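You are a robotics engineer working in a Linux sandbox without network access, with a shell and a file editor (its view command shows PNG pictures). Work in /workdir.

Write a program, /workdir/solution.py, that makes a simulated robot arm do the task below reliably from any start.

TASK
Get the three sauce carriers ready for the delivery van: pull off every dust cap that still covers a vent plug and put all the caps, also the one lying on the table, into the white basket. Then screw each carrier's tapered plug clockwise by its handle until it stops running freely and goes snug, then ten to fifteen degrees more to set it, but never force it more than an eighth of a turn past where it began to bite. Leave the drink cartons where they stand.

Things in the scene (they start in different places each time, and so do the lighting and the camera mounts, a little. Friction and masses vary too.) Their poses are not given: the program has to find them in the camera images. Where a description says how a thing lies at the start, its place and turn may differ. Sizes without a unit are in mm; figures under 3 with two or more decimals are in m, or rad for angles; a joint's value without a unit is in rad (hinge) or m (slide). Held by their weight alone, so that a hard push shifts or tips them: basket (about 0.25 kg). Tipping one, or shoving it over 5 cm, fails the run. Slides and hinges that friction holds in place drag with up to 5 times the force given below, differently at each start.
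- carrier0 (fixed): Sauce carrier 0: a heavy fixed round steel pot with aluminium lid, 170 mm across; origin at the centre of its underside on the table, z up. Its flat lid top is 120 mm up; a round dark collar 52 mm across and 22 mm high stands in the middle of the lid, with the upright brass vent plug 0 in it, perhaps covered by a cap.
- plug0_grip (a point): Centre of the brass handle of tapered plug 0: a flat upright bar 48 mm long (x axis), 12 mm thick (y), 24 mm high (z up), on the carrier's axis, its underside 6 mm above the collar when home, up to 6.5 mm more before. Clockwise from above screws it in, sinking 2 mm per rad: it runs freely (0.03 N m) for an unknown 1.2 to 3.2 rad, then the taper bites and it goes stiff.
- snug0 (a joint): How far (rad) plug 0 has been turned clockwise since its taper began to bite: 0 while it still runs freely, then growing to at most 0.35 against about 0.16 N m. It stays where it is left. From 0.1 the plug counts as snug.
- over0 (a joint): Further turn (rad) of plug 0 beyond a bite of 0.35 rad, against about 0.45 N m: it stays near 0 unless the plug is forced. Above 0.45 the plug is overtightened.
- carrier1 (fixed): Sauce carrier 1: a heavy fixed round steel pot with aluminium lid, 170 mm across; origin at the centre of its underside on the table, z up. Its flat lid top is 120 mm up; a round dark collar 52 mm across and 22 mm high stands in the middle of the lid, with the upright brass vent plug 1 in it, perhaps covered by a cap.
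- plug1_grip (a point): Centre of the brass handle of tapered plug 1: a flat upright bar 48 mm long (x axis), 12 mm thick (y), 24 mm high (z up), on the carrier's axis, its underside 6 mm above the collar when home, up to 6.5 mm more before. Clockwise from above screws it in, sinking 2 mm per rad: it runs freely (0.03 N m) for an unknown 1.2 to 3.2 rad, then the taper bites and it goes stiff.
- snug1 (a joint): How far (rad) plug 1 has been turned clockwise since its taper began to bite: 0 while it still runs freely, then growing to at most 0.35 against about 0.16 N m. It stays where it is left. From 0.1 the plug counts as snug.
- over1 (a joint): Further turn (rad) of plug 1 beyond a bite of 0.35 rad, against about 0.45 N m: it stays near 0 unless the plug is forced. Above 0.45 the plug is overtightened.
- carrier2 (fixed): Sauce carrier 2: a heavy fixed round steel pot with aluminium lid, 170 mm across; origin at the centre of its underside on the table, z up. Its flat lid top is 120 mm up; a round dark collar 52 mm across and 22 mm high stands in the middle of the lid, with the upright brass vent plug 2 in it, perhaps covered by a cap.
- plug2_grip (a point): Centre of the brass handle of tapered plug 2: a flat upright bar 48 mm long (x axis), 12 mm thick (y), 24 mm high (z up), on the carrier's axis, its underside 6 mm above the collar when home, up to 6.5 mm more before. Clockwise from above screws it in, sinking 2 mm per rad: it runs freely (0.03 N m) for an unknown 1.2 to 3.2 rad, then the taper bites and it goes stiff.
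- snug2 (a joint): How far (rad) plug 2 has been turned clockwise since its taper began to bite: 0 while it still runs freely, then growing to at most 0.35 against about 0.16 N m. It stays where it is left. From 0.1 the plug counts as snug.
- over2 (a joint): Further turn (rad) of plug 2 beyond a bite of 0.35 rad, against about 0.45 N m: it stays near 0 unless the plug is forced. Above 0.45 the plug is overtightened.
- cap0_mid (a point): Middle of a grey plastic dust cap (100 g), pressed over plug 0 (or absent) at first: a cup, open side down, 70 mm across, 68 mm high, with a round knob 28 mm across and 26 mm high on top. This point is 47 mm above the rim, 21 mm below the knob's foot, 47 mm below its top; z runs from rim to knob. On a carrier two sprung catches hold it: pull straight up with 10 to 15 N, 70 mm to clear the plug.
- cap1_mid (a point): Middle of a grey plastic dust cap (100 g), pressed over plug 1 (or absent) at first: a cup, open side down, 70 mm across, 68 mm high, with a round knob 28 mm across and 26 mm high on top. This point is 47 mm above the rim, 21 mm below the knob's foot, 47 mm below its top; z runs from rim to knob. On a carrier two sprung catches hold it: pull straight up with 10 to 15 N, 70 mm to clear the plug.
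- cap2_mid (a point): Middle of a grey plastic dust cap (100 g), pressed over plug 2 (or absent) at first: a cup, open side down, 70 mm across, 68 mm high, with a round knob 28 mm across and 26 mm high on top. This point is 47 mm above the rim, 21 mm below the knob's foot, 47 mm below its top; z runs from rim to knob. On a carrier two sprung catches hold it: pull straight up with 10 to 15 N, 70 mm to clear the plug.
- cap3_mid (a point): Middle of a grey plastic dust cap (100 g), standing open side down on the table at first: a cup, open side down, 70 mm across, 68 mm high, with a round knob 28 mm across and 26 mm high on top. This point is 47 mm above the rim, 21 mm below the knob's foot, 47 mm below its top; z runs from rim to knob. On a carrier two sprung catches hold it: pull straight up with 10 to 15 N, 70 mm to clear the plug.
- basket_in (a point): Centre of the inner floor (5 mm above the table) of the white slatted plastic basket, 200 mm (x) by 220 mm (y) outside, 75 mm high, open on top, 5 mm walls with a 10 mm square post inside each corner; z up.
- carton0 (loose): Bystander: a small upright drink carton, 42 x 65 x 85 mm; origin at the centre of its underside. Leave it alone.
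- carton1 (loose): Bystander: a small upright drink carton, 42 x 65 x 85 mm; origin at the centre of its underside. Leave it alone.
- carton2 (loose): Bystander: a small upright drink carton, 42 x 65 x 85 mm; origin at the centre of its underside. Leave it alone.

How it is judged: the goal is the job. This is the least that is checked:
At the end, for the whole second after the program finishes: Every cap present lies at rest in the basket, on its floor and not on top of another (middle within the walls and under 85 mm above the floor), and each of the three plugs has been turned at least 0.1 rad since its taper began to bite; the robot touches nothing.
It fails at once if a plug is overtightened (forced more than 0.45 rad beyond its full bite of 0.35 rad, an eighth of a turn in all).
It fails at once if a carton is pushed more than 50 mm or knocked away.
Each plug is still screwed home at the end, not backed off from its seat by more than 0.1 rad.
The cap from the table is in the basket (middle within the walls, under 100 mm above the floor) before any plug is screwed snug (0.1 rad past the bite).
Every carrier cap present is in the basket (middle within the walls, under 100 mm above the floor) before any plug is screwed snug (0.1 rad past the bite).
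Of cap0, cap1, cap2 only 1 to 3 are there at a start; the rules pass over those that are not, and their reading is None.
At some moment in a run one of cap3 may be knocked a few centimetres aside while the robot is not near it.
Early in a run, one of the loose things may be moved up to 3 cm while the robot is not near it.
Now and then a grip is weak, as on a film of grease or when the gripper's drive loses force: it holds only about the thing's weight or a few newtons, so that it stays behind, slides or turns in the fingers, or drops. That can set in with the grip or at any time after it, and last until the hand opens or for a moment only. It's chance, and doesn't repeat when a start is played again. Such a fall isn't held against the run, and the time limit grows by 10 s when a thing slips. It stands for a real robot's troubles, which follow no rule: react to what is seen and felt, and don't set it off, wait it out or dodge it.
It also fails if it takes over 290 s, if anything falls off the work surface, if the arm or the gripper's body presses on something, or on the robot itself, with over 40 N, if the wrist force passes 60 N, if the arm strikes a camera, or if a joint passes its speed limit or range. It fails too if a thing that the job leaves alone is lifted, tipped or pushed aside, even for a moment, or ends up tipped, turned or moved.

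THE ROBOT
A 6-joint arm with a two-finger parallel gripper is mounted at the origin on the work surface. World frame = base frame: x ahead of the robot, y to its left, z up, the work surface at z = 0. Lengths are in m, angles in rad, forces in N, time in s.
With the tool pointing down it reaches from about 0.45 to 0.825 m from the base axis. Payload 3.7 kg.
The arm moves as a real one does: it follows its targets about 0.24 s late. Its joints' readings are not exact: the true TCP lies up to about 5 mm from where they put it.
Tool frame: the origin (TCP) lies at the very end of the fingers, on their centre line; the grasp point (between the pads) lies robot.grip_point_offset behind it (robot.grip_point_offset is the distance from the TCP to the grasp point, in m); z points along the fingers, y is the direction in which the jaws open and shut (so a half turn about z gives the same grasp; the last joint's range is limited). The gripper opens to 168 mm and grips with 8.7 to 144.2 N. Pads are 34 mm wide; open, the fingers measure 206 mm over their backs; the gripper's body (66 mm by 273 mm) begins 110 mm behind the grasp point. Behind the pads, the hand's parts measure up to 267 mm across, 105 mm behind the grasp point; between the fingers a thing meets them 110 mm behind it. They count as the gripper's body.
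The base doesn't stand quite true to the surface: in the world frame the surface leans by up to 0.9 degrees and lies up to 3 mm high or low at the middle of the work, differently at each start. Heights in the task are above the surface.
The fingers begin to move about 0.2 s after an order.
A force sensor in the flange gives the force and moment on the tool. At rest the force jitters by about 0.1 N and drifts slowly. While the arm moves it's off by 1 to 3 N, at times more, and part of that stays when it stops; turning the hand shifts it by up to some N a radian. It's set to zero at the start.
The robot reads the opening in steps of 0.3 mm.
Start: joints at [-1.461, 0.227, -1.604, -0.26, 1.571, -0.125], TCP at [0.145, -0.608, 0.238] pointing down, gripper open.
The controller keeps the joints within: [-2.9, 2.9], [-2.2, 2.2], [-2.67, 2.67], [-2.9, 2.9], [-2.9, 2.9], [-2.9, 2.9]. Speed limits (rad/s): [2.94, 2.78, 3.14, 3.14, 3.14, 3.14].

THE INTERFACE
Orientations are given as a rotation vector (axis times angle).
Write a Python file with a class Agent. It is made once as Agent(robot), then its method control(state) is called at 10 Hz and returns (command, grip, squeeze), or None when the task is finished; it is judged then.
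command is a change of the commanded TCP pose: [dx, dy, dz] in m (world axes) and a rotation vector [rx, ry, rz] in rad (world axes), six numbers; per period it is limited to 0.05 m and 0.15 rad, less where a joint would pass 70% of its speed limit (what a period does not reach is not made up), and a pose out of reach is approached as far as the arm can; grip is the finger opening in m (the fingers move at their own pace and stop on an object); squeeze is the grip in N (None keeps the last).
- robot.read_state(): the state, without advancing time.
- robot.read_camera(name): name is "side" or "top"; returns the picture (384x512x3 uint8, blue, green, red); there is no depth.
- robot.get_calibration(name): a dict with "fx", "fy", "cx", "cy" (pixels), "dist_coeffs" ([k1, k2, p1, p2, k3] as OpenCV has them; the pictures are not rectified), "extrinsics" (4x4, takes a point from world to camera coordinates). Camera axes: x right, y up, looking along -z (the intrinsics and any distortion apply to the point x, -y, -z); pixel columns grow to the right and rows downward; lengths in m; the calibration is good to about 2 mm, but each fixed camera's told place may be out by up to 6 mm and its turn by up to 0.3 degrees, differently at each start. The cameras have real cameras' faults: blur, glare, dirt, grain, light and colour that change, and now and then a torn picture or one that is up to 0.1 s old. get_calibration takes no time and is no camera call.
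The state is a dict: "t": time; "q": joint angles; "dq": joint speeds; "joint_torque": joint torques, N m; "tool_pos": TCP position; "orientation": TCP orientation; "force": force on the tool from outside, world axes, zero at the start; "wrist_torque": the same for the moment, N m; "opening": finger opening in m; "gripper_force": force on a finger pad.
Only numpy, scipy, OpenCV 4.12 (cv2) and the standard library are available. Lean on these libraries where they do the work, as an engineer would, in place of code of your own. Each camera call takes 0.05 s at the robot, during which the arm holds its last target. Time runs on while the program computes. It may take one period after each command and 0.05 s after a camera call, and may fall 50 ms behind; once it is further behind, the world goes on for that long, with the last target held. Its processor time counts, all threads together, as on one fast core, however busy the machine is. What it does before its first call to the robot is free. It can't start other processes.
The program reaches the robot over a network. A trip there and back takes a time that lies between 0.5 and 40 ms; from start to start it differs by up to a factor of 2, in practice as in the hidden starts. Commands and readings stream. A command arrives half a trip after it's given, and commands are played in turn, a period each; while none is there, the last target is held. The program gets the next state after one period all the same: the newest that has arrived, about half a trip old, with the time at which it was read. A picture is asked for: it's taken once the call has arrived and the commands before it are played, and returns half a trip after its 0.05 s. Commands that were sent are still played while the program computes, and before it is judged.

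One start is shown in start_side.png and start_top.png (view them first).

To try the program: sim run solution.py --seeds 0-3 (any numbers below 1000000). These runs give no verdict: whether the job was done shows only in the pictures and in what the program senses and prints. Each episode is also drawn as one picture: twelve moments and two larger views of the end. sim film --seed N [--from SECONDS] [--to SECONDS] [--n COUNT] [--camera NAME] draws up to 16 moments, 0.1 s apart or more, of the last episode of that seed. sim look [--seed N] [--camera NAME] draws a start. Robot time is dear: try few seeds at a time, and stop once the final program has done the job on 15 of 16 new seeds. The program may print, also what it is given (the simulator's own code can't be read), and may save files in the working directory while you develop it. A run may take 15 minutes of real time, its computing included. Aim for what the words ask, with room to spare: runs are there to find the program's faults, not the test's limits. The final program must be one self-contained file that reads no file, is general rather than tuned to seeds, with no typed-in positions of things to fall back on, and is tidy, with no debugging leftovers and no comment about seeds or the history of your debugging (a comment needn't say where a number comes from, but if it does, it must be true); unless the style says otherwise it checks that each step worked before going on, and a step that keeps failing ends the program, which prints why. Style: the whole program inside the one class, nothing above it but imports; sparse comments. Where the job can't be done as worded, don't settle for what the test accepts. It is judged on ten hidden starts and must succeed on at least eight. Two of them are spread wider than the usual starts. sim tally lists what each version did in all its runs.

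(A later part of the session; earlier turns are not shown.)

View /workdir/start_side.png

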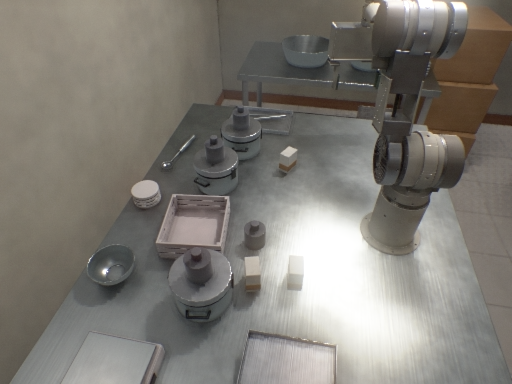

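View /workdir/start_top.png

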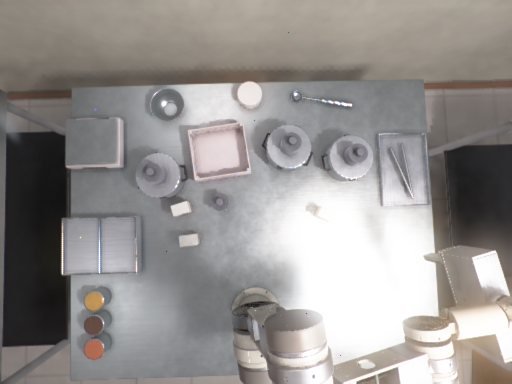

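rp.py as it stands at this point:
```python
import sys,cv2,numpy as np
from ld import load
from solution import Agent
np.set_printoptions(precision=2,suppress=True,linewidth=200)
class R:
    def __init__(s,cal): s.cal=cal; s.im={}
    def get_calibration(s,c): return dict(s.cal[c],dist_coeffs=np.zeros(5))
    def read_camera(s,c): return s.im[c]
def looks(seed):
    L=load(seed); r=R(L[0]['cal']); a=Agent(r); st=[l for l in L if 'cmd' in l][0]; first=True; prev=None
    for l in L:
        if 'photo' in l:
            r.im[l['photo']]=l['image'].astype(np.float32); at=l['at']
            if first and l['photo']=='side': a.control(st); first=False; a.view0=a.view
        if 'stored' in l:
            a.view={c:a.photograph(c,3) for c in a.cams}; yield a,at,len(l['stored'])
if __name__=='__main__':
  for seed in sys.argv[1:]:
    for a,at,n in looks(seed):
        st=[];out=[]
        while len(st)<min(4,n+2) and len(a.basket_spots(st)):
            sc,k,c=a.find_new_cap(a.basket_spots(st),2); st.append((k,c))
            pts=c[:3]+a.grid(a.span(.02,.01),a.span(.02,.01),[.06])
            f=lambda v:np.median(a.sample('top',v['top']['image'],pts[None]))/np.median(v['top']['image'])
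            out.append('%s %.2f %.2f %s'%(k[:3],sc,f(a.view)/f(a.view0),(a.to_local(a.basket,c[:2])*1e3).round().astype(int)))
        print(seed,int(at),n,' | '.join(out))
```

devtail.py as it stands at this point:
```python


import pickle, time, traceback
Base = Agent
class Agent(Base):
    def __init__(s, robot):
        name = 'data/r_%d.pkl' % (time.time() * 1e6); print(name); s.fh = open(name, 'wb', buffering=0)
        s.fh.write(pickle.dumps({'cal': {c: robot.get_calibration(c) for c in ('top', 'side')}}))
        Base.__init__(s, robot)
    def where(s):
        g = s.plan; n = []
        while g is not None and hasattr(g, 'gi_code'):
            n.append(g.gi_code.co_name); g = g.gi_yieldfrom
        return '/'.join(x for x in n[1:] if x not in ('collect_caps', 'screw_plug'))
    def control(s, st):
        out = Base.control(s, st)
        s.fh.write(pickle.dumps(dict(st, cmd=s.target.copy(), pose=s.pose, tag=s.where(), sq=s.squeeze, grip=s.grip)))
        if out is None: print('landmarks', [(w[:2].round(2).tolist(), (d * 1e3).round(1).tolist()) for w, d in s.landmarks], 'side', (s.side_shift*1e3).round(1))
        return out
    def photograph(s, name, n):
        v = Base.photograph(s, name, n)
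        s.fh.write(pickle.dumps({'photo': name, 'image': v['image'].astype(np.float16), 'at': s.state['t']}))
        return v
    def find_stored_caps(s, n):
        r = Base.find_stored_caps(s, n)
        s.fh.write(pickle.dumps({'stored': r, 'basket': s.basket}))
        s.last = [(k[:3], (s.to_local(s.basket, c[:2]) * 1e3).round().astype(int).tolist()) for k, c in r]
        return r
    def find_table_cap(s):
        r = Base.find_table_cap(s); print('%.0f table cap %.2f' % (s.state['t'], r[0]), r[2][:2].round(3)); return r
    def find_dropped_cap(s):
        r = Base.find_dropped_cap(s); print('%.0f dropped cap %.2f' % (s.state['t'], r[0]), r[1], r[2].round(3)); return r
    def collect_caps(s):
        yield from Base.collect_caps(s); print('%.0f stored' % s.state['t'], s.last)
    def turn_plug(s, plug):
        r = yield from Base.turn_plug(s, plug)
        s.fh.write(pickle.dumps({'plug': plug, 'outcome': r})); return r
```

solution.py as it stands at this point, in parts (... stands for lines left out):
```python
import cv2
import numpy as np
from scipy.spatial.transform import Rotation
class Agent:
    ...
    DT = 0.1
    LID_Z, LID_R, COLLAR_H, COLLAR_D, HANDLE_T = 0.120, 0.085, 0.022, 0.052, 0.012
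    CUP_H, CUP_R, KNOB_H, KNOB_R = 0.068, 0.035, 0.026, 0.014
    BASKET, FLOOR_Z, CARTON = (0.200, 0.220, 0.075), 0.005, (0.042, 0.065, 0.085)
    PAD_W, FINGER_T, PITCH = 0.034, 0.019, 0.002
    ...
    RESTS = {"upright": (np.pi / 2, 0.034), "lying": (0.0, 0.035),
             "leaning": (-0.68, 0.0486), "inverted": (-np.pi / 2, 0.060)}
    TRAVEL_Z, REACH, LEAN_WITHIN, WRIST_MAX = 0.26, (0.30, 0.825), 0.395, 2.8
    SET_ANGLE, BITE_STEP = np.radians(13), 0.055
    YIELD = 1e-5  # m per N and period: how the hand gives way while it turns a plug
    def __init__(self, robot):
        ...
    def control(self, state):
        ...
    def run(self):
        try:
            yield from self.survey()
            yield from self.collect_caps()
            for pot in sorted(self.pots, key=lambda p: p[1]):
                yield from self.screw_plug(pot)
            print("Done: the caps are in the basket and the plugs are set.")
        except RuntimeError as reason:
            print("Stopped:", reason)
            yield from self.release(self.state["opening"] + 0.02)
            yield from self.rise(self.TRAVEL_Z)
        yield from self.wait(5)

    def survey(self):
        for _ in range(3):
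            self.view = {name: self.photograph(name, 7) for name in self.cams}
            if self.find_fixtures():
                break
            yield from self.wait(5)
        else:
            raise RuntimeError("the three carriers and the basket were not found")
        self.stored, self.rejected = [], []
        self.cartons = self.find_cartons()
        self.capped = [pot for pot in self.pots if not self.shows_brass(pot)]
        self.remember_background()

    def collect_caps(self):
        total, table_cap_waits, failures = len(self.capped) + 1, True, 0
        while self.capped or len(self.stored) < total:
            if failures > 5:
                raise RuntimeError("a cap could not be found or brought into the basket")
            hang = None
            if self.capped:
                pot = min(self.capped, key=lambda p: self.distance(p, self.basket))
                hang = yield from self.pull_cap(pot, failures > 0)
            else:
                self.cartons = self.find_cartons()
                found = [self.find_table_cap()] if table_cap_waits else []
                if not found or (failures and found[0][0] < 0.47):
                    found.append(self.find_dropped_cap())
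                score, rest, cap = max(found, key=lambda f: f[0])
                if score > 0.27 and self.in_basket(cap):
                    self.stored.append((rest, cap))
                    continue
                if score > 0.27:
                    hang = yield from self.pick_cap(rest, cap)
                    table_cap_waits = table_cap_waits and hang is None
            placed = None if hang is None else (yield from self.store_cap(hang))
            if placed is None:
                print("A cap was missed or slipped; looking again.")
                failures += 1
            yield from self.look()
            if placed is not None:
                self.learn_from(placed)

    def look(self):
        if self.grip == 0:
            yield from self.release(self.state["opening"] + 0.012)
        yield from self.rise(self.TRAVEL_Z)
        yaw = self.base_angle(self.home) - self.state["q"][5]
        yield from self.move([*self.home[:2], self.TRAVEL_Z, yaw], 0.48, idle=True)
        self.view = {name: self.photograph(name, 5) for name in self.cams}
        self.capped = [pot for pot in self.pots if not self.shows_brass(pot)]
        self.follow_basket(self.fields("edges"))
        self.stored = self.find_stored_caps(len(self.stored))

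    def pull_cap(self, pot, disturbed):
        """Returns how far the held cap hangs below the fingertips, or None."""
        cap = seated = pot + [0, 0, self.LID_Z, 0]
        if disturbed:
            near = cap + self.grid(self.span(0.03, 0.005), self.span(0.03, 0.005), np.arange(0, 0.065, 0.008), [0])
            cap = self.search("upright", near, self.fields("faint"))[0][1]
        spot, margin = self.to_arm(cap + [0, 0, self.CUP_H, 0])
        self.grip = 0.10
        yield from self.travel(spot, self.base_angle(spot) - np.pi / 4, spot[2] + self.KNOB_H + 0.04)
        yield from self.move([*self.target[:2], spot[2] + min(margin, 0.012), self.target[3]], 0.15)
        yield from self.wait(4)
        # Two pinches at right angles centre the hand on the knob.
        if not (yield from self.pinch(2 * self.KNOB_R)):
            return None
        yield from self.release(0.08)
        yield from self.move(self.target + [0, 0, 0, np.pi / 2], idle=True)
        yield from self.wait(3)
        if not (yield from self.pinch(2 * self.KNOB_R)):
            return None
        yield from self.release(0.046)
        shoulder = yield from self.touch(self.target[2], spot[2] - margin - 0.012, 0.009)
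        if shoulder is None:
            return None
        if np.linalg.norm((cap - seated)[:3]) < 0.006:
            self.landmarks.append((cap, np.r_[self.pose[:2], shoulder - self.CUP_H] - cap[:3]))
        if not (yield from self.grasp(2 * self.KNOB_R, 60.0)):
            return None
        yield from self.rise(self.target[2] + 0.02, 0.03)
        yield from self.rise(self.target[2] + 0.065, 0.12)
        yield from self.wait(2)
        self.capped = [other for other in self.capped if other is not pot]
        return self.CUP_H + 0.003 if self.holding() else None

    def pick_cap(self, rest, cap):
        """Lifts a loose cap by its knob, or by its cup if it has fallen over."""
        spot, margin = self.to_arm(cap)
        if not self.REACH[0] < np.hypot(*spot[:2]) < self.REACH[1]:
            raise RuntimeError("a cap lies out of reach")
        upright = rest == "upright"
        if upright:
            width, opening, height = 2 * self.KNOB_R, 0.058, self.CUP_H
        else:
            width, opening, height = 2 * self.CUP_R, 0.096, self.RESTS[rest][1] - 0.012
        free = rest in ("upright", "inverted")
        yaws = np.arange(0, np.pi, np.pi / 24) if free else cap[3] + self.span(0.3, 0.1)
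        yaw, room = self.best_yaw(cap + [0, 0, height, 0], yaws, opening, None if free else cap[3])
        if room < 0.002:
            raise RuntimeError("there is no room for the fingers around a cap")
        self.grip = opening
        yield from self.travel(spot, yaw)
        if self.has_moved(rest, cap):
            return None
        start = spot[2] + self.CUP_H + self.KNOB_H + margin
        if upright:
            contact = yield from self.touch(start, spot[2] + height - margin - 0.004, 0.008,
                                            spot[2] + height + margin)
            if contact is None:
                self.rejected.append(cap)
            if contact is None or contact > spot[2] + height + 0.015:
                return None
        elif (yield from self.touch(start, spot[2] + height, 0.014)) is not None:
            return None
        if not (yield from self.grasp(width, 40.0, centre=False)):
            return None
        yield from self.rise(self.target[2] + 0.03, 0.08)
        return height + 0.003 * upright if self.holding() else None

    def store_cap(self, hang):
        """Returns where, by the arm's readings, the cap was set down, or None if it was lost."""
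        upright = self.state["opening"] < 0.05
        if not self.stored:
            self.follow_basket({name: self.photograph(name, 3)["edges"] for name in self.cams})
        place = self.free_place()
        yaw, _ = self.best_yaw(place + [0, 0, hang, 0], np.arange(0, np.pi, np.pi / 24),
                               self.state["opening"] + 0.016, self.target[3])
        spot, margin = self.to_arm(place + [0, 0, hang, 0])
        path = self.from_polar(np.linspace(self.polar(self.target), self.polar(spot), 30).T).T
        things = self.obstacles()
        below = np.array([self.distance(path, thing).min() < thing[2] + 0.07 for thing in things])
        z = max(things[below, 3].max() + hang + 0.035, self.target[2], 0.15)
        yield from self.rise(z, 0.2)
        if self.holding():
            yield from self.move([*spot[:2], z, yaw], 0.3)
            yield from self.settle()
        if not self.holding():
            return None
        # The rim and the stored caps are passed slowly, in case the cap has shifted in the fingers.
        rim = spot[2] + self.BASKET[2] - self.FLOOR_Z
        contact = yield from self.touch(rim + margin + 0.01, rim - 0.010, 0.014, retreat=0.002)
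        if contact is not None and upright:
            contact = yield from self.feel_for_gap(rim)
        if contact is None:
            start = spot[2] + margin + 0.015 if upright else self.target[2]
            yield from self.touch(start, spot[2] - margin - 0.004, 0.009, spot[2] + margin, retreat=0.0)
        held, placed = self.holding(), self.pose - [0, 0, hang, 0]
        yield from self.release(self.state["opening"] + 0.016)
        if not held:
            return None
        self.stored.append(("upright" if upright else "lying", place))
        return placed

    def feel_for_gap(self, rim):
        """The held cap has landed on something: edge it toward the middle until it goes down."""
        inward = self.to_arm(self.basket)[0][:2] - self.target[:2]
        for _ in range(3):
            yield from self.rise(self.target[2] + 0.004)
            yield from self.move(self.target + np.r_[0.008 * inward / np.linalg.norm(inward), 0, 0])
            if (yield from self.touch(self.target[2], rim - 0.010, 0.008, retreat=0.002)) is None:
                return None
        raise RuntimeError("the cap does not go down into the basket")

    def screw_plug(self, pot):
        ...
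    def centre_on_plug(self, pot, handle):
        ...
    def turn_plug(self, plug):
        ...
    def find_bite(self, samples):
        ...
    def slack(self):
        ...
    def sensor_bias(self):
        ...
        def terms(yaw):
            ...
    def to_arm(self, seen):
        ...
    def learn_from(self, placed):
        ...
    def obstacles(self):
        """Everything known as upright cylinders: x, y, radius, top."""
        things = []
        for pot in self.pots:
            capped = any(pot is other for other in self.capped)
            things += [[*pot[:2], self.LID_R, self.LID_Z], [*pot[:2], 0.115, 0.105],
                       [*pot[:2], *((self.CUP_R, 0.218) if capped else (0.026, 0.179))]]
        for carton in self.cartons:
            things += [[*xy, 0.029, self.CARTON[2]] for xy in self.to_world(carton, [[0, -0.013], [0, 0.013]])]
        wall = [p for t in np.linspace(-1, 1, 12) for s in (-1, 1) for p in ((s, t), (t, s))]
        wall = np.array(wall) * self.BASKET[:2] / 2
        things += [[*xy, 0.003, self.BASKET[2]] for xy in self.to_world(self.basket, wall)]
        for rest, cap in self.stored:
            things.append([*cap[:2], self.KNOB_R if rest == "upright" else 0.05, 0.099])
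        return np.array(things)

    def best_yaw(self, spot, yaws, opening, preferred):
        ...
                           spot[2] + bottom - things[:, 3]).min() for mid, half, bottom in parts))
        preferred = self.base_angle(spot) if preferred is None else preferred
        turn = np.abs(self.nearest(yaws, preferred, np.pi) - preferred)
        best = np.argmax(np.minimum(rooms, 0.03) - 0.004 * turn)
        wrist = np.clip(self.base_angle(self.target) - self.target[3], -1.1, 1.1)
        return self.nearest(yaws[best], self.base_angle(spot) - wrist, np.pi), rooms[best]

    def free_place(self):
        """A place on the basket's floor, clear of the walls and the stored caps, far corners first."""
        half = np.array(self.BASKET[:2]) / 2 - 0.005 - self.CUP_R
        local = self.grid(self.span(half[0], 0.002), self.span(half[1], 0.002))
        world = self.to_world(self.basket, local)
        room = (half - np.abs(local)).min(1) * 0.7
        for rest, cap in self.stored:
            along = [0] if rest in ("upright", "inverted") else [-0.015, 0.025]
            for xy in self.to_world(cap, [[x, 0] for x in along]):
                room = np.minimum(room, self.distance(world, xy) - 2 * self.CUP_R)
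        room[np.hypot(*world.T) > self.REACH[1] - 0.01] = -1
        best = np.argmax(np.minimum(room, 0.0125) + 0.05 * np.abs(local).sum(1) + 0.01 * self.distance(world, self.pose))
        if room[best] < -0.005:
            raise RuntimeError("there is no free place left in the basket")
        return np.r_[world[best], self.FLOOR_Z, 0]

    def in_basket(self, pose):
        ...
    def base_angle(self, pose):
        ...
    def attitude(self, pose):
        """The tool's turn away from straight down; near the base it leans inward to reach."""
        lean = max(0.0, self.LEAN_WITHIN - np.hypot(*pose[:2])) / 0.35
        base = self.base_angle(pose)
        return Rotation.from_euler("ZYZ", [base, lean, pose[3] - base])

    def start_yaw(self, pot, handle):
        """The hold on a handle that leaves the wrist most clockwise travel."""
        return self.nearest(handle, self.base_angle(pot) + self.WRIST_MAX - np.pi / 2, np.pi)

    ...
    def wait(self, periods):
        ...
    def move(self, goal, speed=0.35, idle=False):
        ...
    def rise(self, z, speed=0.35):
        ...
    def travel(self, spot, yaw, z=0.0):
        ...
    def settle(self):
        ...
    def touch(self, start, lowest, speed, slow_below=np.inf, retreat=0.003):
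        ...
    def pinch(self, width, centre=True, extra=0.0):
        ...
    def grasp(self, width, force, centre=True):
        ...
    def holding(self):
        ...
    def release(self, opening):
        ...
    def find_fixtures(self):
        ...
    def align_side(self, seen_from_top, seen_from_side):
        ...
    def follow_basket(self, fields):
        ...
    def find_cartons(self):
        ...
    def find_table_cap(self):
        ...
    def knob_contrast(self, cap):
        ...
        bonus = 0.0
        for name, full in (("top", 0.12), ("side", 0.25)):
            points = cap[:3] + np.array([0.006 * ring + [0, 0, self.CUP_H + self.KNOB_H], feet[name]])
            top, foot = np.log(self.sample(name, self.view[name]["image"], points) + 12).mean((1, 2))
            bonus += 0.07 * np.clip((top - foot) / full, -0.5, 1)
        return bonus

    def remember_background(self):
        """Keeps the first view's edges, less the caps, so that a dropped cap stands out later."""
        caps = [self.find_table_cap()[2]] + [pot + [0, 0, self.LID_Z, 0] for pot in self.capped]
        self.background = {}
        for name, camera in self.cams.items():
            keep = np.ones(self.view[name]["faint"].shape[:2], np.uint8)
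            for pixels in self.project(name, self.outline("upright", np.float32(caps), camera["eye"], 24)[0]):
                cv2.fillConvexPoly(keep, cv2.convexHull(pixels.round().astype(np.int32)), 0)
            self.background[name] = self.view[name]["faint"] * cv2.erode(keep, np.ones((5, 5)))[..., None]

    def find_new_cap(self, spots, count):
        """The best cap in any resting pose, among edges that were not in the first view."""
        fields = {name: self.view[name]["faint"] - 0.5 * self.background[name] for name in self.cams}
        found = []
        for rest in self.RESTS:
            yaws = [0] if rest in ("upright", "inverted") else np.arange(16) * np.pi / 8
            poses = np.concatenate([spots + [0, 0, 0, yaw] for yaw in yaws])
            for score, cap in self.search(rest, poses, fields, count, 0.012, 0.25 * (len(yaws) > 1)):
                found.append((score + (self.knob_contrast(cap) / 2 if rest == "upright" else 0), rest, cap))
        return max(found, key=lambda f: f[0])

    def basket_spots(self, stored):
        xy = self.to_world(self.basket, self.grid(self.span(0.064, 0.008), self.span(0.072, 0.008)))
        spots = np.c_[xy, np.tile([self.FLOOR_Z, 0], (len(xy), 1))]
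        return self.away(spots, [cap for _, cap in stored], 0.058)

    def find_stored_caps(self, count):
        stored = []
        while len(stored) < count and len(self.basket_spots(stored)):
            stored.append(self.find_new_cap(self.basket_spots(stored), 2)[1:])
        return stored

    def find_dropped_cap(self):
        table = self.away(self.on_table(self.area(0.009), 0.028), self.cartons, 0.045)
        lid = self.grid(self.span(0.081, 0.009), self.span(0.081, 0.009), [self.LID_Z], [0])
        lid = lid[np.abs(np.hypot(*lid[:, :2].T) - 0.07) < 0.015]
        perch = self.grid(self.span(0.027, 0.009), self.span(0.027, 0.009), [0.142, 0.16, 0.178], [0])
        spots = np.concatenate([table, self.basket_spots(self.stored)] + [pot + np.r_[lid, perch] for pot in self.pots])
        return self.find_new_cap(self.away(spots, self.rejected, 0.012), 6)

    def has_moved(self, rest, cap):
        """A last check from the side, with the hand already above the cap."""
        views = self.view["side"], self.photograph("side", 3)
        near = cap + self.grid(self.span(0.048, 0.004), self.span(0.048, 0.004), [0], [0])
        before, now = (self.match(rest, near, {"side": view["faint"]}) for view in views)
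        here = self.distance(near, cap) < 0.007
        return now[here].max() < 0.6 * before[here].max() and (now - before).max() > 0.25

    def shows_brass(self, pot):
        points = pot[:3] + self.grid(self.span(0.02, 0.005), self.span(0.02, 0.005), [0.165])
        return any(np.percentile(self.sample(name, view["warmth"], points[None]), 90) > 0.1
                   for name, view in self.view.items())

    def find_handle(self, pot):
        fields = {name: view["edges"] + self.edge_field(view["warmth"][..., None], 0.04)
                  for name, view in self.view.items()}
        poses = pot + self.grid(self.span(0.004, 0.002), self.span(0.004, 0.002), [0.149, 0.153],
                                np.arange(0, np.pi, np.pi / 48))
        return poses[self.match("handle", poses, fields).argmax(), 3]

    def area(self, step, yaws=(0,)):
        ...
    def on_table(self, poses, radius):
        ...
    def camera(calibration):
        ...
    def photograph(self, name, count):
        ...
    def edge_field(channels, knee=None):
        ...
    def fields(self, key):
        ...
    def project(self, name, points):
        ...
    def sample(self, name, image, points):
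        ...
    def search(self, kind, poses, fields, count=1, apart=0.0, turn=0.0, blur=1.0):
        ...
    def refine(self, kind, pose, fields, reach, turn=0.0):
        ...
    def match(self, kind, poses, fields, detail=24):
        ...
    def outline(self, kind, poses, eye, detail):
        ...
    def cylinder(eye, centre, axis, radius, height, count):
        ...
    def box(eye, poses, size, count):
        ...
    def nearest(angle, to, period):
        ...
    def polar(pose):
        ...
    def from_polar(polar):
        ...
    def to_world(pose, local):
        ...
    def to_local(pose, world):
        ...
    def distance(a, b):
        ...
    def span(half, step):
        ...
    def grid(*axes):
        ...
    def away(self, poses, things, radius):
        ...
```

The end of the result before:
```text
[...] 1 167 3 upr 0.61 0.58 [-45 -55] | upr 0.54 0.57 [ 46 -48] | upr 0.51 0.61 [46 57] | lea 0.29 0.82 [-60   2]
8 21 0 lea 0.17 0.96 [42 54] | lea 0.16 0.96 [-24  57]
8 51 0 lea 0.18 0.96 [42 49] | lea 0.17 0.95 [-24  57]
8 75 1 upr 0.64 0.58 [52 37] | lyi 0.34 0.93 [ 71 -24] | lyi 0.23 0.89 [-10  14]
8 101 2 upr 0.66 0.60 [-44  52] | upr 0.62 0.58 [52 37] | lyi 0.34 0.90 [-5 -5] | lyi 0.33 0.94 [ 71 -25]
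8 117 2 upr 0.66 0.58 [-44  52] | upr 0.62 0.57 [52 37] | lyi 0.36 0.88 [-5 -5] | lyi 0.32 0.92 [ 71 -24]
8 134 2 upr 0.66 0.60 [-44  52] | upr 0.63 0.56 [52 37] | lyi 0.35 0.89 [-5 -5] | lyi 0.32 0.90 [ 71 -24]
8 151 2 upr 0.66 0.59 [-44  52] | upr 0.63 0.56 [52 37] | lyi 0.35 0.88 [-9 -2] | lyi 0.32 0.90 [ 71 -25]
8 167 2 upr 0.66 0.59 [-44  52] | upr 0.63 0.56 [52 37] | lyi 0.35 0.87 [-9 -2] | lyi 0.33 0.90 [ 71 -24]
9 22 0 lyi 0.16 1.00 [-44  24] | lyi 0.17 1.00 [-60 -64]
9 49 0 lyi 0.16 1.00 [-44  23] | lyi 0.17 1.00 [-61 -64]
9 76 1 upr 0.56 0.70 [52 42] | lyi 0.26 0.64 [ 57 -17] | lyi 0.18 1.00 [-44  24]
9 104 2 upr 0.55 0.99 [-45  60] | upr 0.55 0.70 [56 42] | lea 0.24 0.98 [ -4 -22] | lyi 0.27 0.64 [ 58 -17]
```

```bash
cd /workdir; python3 - <<'E'
s=open('solution.py').read()
def rep(a,b):
    global s
    assert s.count(a)==1,(s.count(a),a); s=s.replace(a,b)
def method(name,nxt,text):
    global s
    a=s.index("    def %s("%name); b=s.index(nxt,a+10); s=s[:a]+text+s[b:]
rep("self.stored, self.rejected = [], []","self.stored, self.rejected, self.blocked = [], [], []")
method('collect_caps','    def look(','''    def collect_caps(self):
        """Carrier caps first, which frees room for the hand; then the table's cap; then any dropped one."""
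        total, table_cap_waits, failures = len(self.capped) + 1, True, 0
        while self.capped or len(self.stored) < total:
            if failures > 5:
                raise RuntimeError("a cap could not be found or brought into the basket")
            hold, by_knob_centre = None, bool(self.capped)
            if self.capped:
                pot = min(self.capped, key=lambda p: self.distance(p, self.basket))
                hold = yield from self.pull_cap(pot, failures > 0)
            else:
                self.cartons = self.find_cartons()
                found = [self.find_table_cap()] if table_cap_waits else []
                if not found or (failures and found[0][0] < 0.47):
                    found.append(self.find_dropped_cap([]))
                score, rest, cap = max(found, key=lambda f: f[0])
                if score > 0.27 and self.in_basket(cap):
                    self.stored.append((rest, cap))
                    continue
                if score > 0.27:
                    hold = yield from self.pick_cap(rest, cap)
                    table_cap_waits = table_cap_waits and not hold
            placed = (yield from self.store_cap(hold)) if hold else None
            yield from self.look()
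            if placed is None:
                print("A cap was missed or slipped; trying again.")
                failures += 1
                if len(self.stored) + len(self.capped) + table_cap_waits < total:
                    score, rest, cap = self.find_dropped_cap([self.find_table_cap()[1:]] if table_cap_waits else [])
                    if score > 0.32 and self.in_basket(cap):
                        self.stored.append((rest, cap))
            elif by_knob_centre:
                self.learn_from(placed)

''')
s=s.replace("by_knob_centre","from_carrier")
rep('''"""Returns how far the held cap hangs below the fingertips, or None."""''','''"""Pulls a cap off its carrier. Returns the hold, or None."""''')
rep('''        return self.CUP_H + 0.003 if self.holding() else None''','''        return {"rest": "upright", "cap": np.array([0, 0, -self.CUP_H - 0.003, 0])} if self.holding() else None''')
method('pick_cap','    def feel_for_gap(','''    def pick_cap(self, rest, cap):
        """Lifts a loose cap. The hold that is returned has the cap's pose relative to the hand."""
        hand, width, opening = self.choose_grasp(rest, cap)
        spot, margin = self.to_arm(hand)
        if not self.REACH[0] < np.hypot(*spot[:2]) < self.REACH[1]:
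            raise RuntimeError("a cap lies out of reach")
        self.grip = opening
        yield from self.travel(spot, spot[3])
        if self.has_moved(rest, cap):
            return None
        start = spot[2] + cap[2] - hand[2] + self.CUP_H + self.KNOB_H + margin
        if rest == "upright":
            contact = yield from self.touch(start, spot[2] - margin - 0.004, 0.008, spot[2] + margin)
            if contact is None:
                self.rejected.append(cap)
            if contact is None or contact > spot[2] + 0.015:
                return None
        else:
            contact = yield from self.touch(start, spot[2], 0.008)
            if contact is not None and contact > spot[2] + 0.008:
                self.blocked.append(hand)
                return None
        if not (yield from self.grasp(width, 40.0, centre=False)):
            return None
        yield from self.rise(self.target[2] + 0.03, 0.08)
        if not self.holding():
            return None
        hang = hand[2] - cap[2] + 0.003
        foot = cap[:2] * (1 + hang * self.lean(spot) / np.hypot(*cap[:2]))
        return {"rest": rest, "cap": np.r_[self.to_local(hand, foot), -hang, cap[3] - hand[3]]}

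    def store_cap(self, hold):
        """Returns where, by the arm's readings, the cap was set down, or None if it was lost."""
        if not self.stored:
            self.follow_basket({name: self.photograph(name, 3)["edges"] for name in self.cams})
        place, hand, room = self.choose_place(hold)
        spot, margin = self.to_arm(hand)
        path = self.from_polar(np.linspace(self.polar(self.target), self.polar(spot), 30).T).T
        things = self.obstacles()
        below = np.array([self.distance(path, thing).min() < thing[2] + 0.08 for thing in things])
        z = max(things[below, 3].max() - hold["cap"][2] + 0.035, self.target[2], 0.15)
        yield from self.rise(z, 0.2)
        if self.holding():
            yield from self.move([*spot[:2], z, spot[3]], 0.3)
            yield from self.settle()
        if not self.holding():
            return None
        rim = spot[2] + self.BASKET[2] - self.FLOOR_Z
        if hold["rest"] == "upright":
            # The rim is passed slowly, in case the cap has shifted in the fingers.
            if (yield from self.touch(rim + margin + 0.01, rim - 0.010, 0.014, retreat=0.002)) is not None:
                yield from self.feel_for_gap(rim)
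            yield from self.touch(spot[2] + margin + 0.015, spot[2] - margin - 0.004, 0.009, spot[2] + margin, 0.0)
        else:
            lowest = spot[2] - margin if room > 0.003 else max(spot[2], self.BASKET[2] + margin)
            yield from self.touch(rim + 0.03, lowest, 0.009, retreat=0.0)
        held, placed = self.holding(), self.pose + [0, 0, hold["cap"][2], 0]
        yield from self.release(self.state["opening"] + 0.012)
        if not held:
            return None
        self.stored.append((hold["rest"], place))
        return placed

''')
rep('''0.008, retreat=0.002)) is None:
                return None''','''0.008, retreat=0.002)) is None:
                return''')
rep('''[[*pot[:2], self.LID_R, self.LID_Z], [*pot[:2], 0.115, 0.105],
                       [*pot[:2], *((self.CUP_R, 0.218) if capped else (0.026, 0.179))]]''','''[[*pot[:2], self.LID_R + 0.003, self.LID_Z],
                       [*pot[:2], *((self.CUP_R, 0.218) if capped else (0.026, 0.179))]]''')
method('best_yaw','    def free_place(','''    def room(self, hand, opening, things):
        """The least gap between the things and the fingers or the gripper's body."""
        local = np.abs(self.to_local(hand, things[:, :2]))
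        fingers = ([0, (opening + self.FINGER_T) / 2], [self.PAD_W / 2, self.FINGER_T / 2], 0.0)
        body = ([0, 0], [0.033, 0.137], 0.116)
        return min(np.maximum(np.linalg.norm((np.abs(local - middle) - half).clip(0), axis=1) - things[:, 2],
                              hand[2] + bottom - things[:, 3]).min() for middle, half, bottom in (fingers, body))

    def choose_grasp(self, rest, cap):
        """The roomiest grasp: by the knob, or on a fallen cap across its cup or end to end."""
        if rest == "upright":
            options = [(0, self.CUP_H, yaw, 2 * self.KNOB_R, 0.058, 0) for yaw in self.span(np.pi / 2, np.pi / 24)]
        else:
            height = self.RESTS[rest][1] - 0.012
            turns = self.span(np.pi / 2 if rest == "inverted" else 0.2, 0.2)
            options = [(along, height, yaw, 2 * self.CUP_R, 0.094, 0.2 * abs(along) + 0.01 * abs(yaw))
                       for along in ((0, -0.018, 0.018) if rest == "lying" else (0,)) for yaw in turns]
        if rest == "lying":
            options.append((self.KNOB_H / 2, height, np.pi / 2, self.CUP_H + self.KNOB_H, 0.132, 0.003))
        things, rated = self.obstacles(), []
        for along, height, yaw, width, opening, cost in options:
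            yaw = self.nearest(cap[3] + yaw, self.base_angle(cap), np.pi)
            hand = np.r_[self.to_world(cap, [along, 0]), cap[2] + height, yaw]
            room = self.room(hand, opening, things)
            cost += 0.002 * abs(yaw - self.base_angle(cap))
            cost += sum(0.02 / (1 + self.distance(hand, other) / 0.01) for other in self.blocked
                        if abs(np.sin(yaw - other[3])) < 0.5)
            if room > 0.002:
                rated.append((min(room, 0.03) - cost, hand, width, opening))
        if not rated:
            raise RuntimeError("there is no room for the fingers around a cap")
        return max(rated, key=lambda option: option[0])[1:]

    def choose_place(self, hold):
        """The cap's pose in the basket, the hand's pose for it, and the room the hand has there."""
        place, things, rated = self.free_place(), self.obstacles(), []
        if hold["rest"] in ("upright", "inverted"):
            yaws = self.base_angle(place) + self.span(2.0, np.pi / 24)
        else:
            inward = self.basket[:2] - place[:2]
            yaws = self.nearest(np.arctan2(inward[1], inward[0]) - hold["cap"][3] + self.span(0.2, 0.1),
                                self.base_angle(place), 2 * np.pi)
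            yaws = np.clip(yaws, *(self.base_angle(place) + np.array([-1, 1]) * (self.WRIST_MAX - 0.1)))
        for yaw in yaws:
            hand = np.r_[self.to_world([*place[:3], yaw], -hold["cap"][:2]), place[2] - hold["cap"][2], yaw]
            room = self.room(hand, self.state["opening"] + 0.012, things)
            rated.append((min(room, 0.03) - 0.004 * abs(yaw - self.target[3]), hand, room))
        _, hand, room = max(rated, key=lambda option: option[0])
        return np.r_[place[:3], hand[3] + hold["cap"][3]], hand, room

''')
rep('''        """The tool's turn away from straight down; near the base it leans inward to reach."""
        lean = max(0.0, self.LEAN_WITHIN - np.hypot(*pose[:2])) / 0.35
        base = self.base_angle(pose)
        return Rotation.from_euler("ZYZ", [base, lean, pose[3] - base])
''','''        base = self.base_angle(pose)
        return Rotation.from_euler("ZYZ", [base, self.lean(pose), pose[3] - base])

    def lean(self, pose):
        """Near the base the tool has to lean inward to reach."""
        return max(0.0, self.LEAN_WITHIN - np.hypot(*pose[:2])) / 0.35
''')
method('remember_background','    def basket_spots(','''    def remember_background(self):
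        """Keeps the first view's edges, less the caps, so that a dropped cap stands out later."""
        caps = [self.find_table_cap()[1:]] + [("upright", pot + [0, 0, self.LID_Z, 0]) for pot in self.capped]
        self.background = self.erase(self.fields("faint"), caps)

    def erase(self, fields, caps):
        erased = {}
        for name, field in fields.items():
            keep = np.ones(field.shape[:2], np.uint8)
            for rest, cap in caps:
                points = self.outline(rest, np.float32([cap]), self.cams[name]["eye"], 24)[0][0]
                cv2.fillConvexPoly(keep, cv2.convexHull(self.project(name, points).round().astype(np.int32)), 0)
            erased[name] = field * cv2.erode(keep, np.ones((3, 3)))[..., None]
        return erased

    def find_new_cap(self, spots, known, count):
        """The best cap in any resting pose, among edges that neither the first view nor known caps explain."""
        fields = self.erase({name: self.view[name]["faint"] - 0.5 * self.background[name] for name in self.cams}, known)
        spots = self.away(spots, [cap for _, cap in known], 0.06)
        found = [(-1.0, "upright", self.basket)]
        for rest in self.RESTS if len(spots) else ():
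            yaws = [0] if rest in ("upright", "inverted") else np.arange(16) * np.pi / 8
            poses = np.concatenate([spots + [0, 0, 0, yaw] for yaw in yaws])
            for score, cap in self.search(rest, poses, fields, count, 0.012, 0.25 * (len(yaws) > 1)):
                found.append((score + (self.knob_contrast(cap) / 2 if rest == "upright" else 0), rest, cap))
        return max(found, key=lambda f: f[0])

''')
method('basket_spots','    def has_moved(','''    def basket_spots(self):
        xy = self.to_world(self.basket, self.grid(self.span(0.056, 0.008), self.span(0.064, 0.008)))
        return np.c_[xy, np.tile([self.FLOOR_Z, 0], (len(xy), 1))]

    def find_stored_caps(self, count):
        stored = []
        for _ in range(count):
            stored.append(self.find_new_cap(self.basket_spots(), stored, 3)[1:])
        return stored

    def find_dropped_cap(self, known):
        """Looks on the table, in the basket, on the lids and on top of any plug that is hidden from above."""
        spots = [self.away(self.on_table(self.area(0.009), 0.028), self.cartons, 0.045), self.basket_spots()]
        lid = self.grid(self.span(0.081, 0.009), self.span(0.081, 0.009), [self.LID_Z], [0])
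        perch = self.grid(self.span(0.027, 0.009), self.span(0.027, 0.009), [0.142, 0.16, 0.178], [0])
        for pot in self.pots:
            spots.append(pot + lid[np.abs(np.hypot(*lid[:, :2].T) - 0.07) < 0.015])
            if not self.shows_brass(pot, ["top"]):
                spots.append(pot + perch)
        known = known + self.stored + [("upright", pot + [0, 0, self.LID_Z, 0]) for pot in self.capped]
        return self.find_new_cap(self.away(np.concatenate(spots), self.rejected, 0.012), known, 6)

''')
method('shows_brass','    def find_handle(','''    def shows_brass(self, pot, names=("top", "side")):
        points = pot[:3] + self.grid(self.span(0.02, 0.005), self.span(0.02, 0.005), [0.165])
        return any(np.percentile(self.sample(name, self.view[name]["warmth"], points[None]), 90) > 0.1
                   for name in names)

''')
open('solution.py','w').write(s)
s=open('rp.py').read()
s=s[:s.index("if __name__")]+'''if __name__=='__main__':
  for seed in sys.argv[1:]:
    for a,at,n in looks(seed):
        a.follow_basket(a.fields('edges'))
        st=[];out=[]
        while len(st)<min(4,n+2):
            sc,k,c=a.find_new_cap(a.basket_spots(),st,3); st.append((k,c))
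            out.append('%s %.2f %s'%(k[:3],sc,(a.to_local(a.basket,c[:2])*1e3).round().astype(int)))
        if seed in '6789' and at<110:
            a.stored=st[:n]; a.capped=[p for p in a.pots if not a.shows_brass(p)]
            if at<25: out.append(str(a.find_dropped_cap([a.find_table_cap()[1:]])))
        print(seed,int(at),n,' | '.join(out))
'''
open('rp.py','w').write(s)
s=open('devtail.py').read()
s=s.replace("def find_dropped_cap(s):\n        r = Base.find_dropped_cap(s)","def find_dropped_cap(s, k):\n        r = Base.find_dropped_cap(s, k)")
s=s.replace("    def collect_caps","    def choose_grasp(s, rest, cap):\n        r = Base.choose_grasp(s, rest, cap)\n        if rest != 'upright': print('grasp', r[0].round(3), r[1])\n        return r\n    def collect_caps")
open('devtail.py','w').write(s)
E
for s in "2 3" "4 5 6" "7 9" "8"; do OMP_NUM_THREADS=1 python3 rp.py $s > /tmp/p_${s// /}.txt & done; wait; cat /tmp/p_*.txt
```

```text
2 32 1 upr 0.55 [ 44 -53] | lyi 0.22 [-51 -73] | lyi 0.19 [38 29]
2 62 2 upr 0.58 [44 53] | upr 0.47 [ 43 -54] | lyi 0.23 [-52 -73] | lea 0.19 [-59  36]
2 87 3 upr 0.59 [44 52] | upr 0.54 [-43  52] | upr 0.49 [ 44 -54] | lyi 0.32 [-52 -74]
3 32 1 upr 0.56 [ 36 -54] | lea 0.22 [ 4 58] | lea 0.17 [-62  15]
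3 60 2 upr 0.54 [ 37 -55] | upr 0.51 [43 52] | lyi 0.26 [ 2 21] | lea 0.16 [-54  62]
3 87 3 upr 0.55 [ 37 -56] | upr 0.52 [42 51] | upr 0.41 [-39  45] | lea 0.23 [-65 -24]
4 33 1 upr 0.50 [-51 -53] | lea 0.24 [-9 70] | lyi 0.21 [ 32 -44]
4 58 2 upr 0.53 [ 39 -48] | upr 0.43 [-52 -49] | inv 0.22 [-14  58] | lea 0.23 [40 64]
5 31 1 upr 0.60 [-38  53] | inv 0.19 [-38  -6] | lea 0.11 [50 54]
5 57 2 upr 0.63 [ 43 -55] | upr 0.59 [-38  52] | inv 0.19 [-38  -6] | lea 0.14 [41 37]
6 21 0 lyi 0.40 [-14  63] | upr 0.21 [-66 -67] | (np.float64(0.4174720495939255), 'leaning', array([0.62, 0.18, 0.01, 5.23]))
6 46 0 lea 0.42 [-12  52] | lyi 0.27 [-66 -71]
7 20 0 lea 0.39 [-38  42] | lea 0.25 [63 47] | (np.float64(0.38826438784599304), 'leaning', array([ 0.44, -0.35,  0.01,  4.41]))
7 47 0 lea 0.39 [-38  42] | lea 0.25 [63 47]
7 78 1 upr 0.50 [-43 -49] | lea 0.33 [-41  39] | lea 0.26 [62 49]
7 102 2 upr 0.53 [ 50 -62] | lea 0.39 [-49  26] | upr 0.29 [-43 -48] | lea 0.26 [65  9]
7 127 3 upr 0.49 [ 50 -62] | lea 0.42 [-51  22] | upr 0.34 [44 50] | upr 0.31 [-42 -47]
7 145 3 upr 0.49 [ 50 -62] | lea 0.43 [-51  22] | upr 0.34 [44 50] | upr 0.31 [-42 -47]
9 22 0 lyi 0.16 [-44  24] | lyi 0.17 [-45 -69] | (np.float64(0.5055385828018188), 'lying', array([ 0.61, -0.06,  0.  ,  5.11]))
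9 49 0 lyi 0.16 [-44  23] | lyi 0.17 [-45 -69]
9 76 1 upr 0.56 [52 42] | lyi 0.18 [-44  24] | lyi 0.17 [-48 -60]
9 104 2 upr 0.55 [-45  60] | upr 0.55 [56 42] | inv 0.20 [-33   3] | lyi 0.17 [-49 -62]
8 21 0 lea 0.17 [42 54] | lea 0.16 [-35  58] | (np.float64(0.4467903673648834), 'lying', array([0.75, 0.26, 0.  , 2.92]))
8 51 0 lea 0.18 [42 49] | lea 0.16 [-23  59]
8 75 1 upr 0.64 [52 37] | upr 0.17 [ 33 -44] | lea 0.16 [-32  31]
8 101 2 upr 0.66 [-44  52] | upr 0.62 [52 37] | upr 0.17 [ 33 -43] | lyi 0.16 [-51 -31]
8 117 2 upr 0.66 [-44  52] | upr 0.62 [52 37] | inv 0.19 [ 27 -46] | lyi 0.17 [-51 -31]
8 134 2 upr 0.66 [-44  52] | upr 0.63 [52 37] | inv 0.17 [ 27 -45] | lyi 0.17 [-51 -31]
8 151 2 upr 0.66 [-44  52] | upr 0.63 [52 37] | inv 0.17 [  9 -43] | inv 0.15 [-64 -50]
8 167 2 upr 0.66 [-44  52] | upr 0.63 [52 37] | upr 0.17 [ 33 -44] | lyi 0.16 [-51 -31]
```

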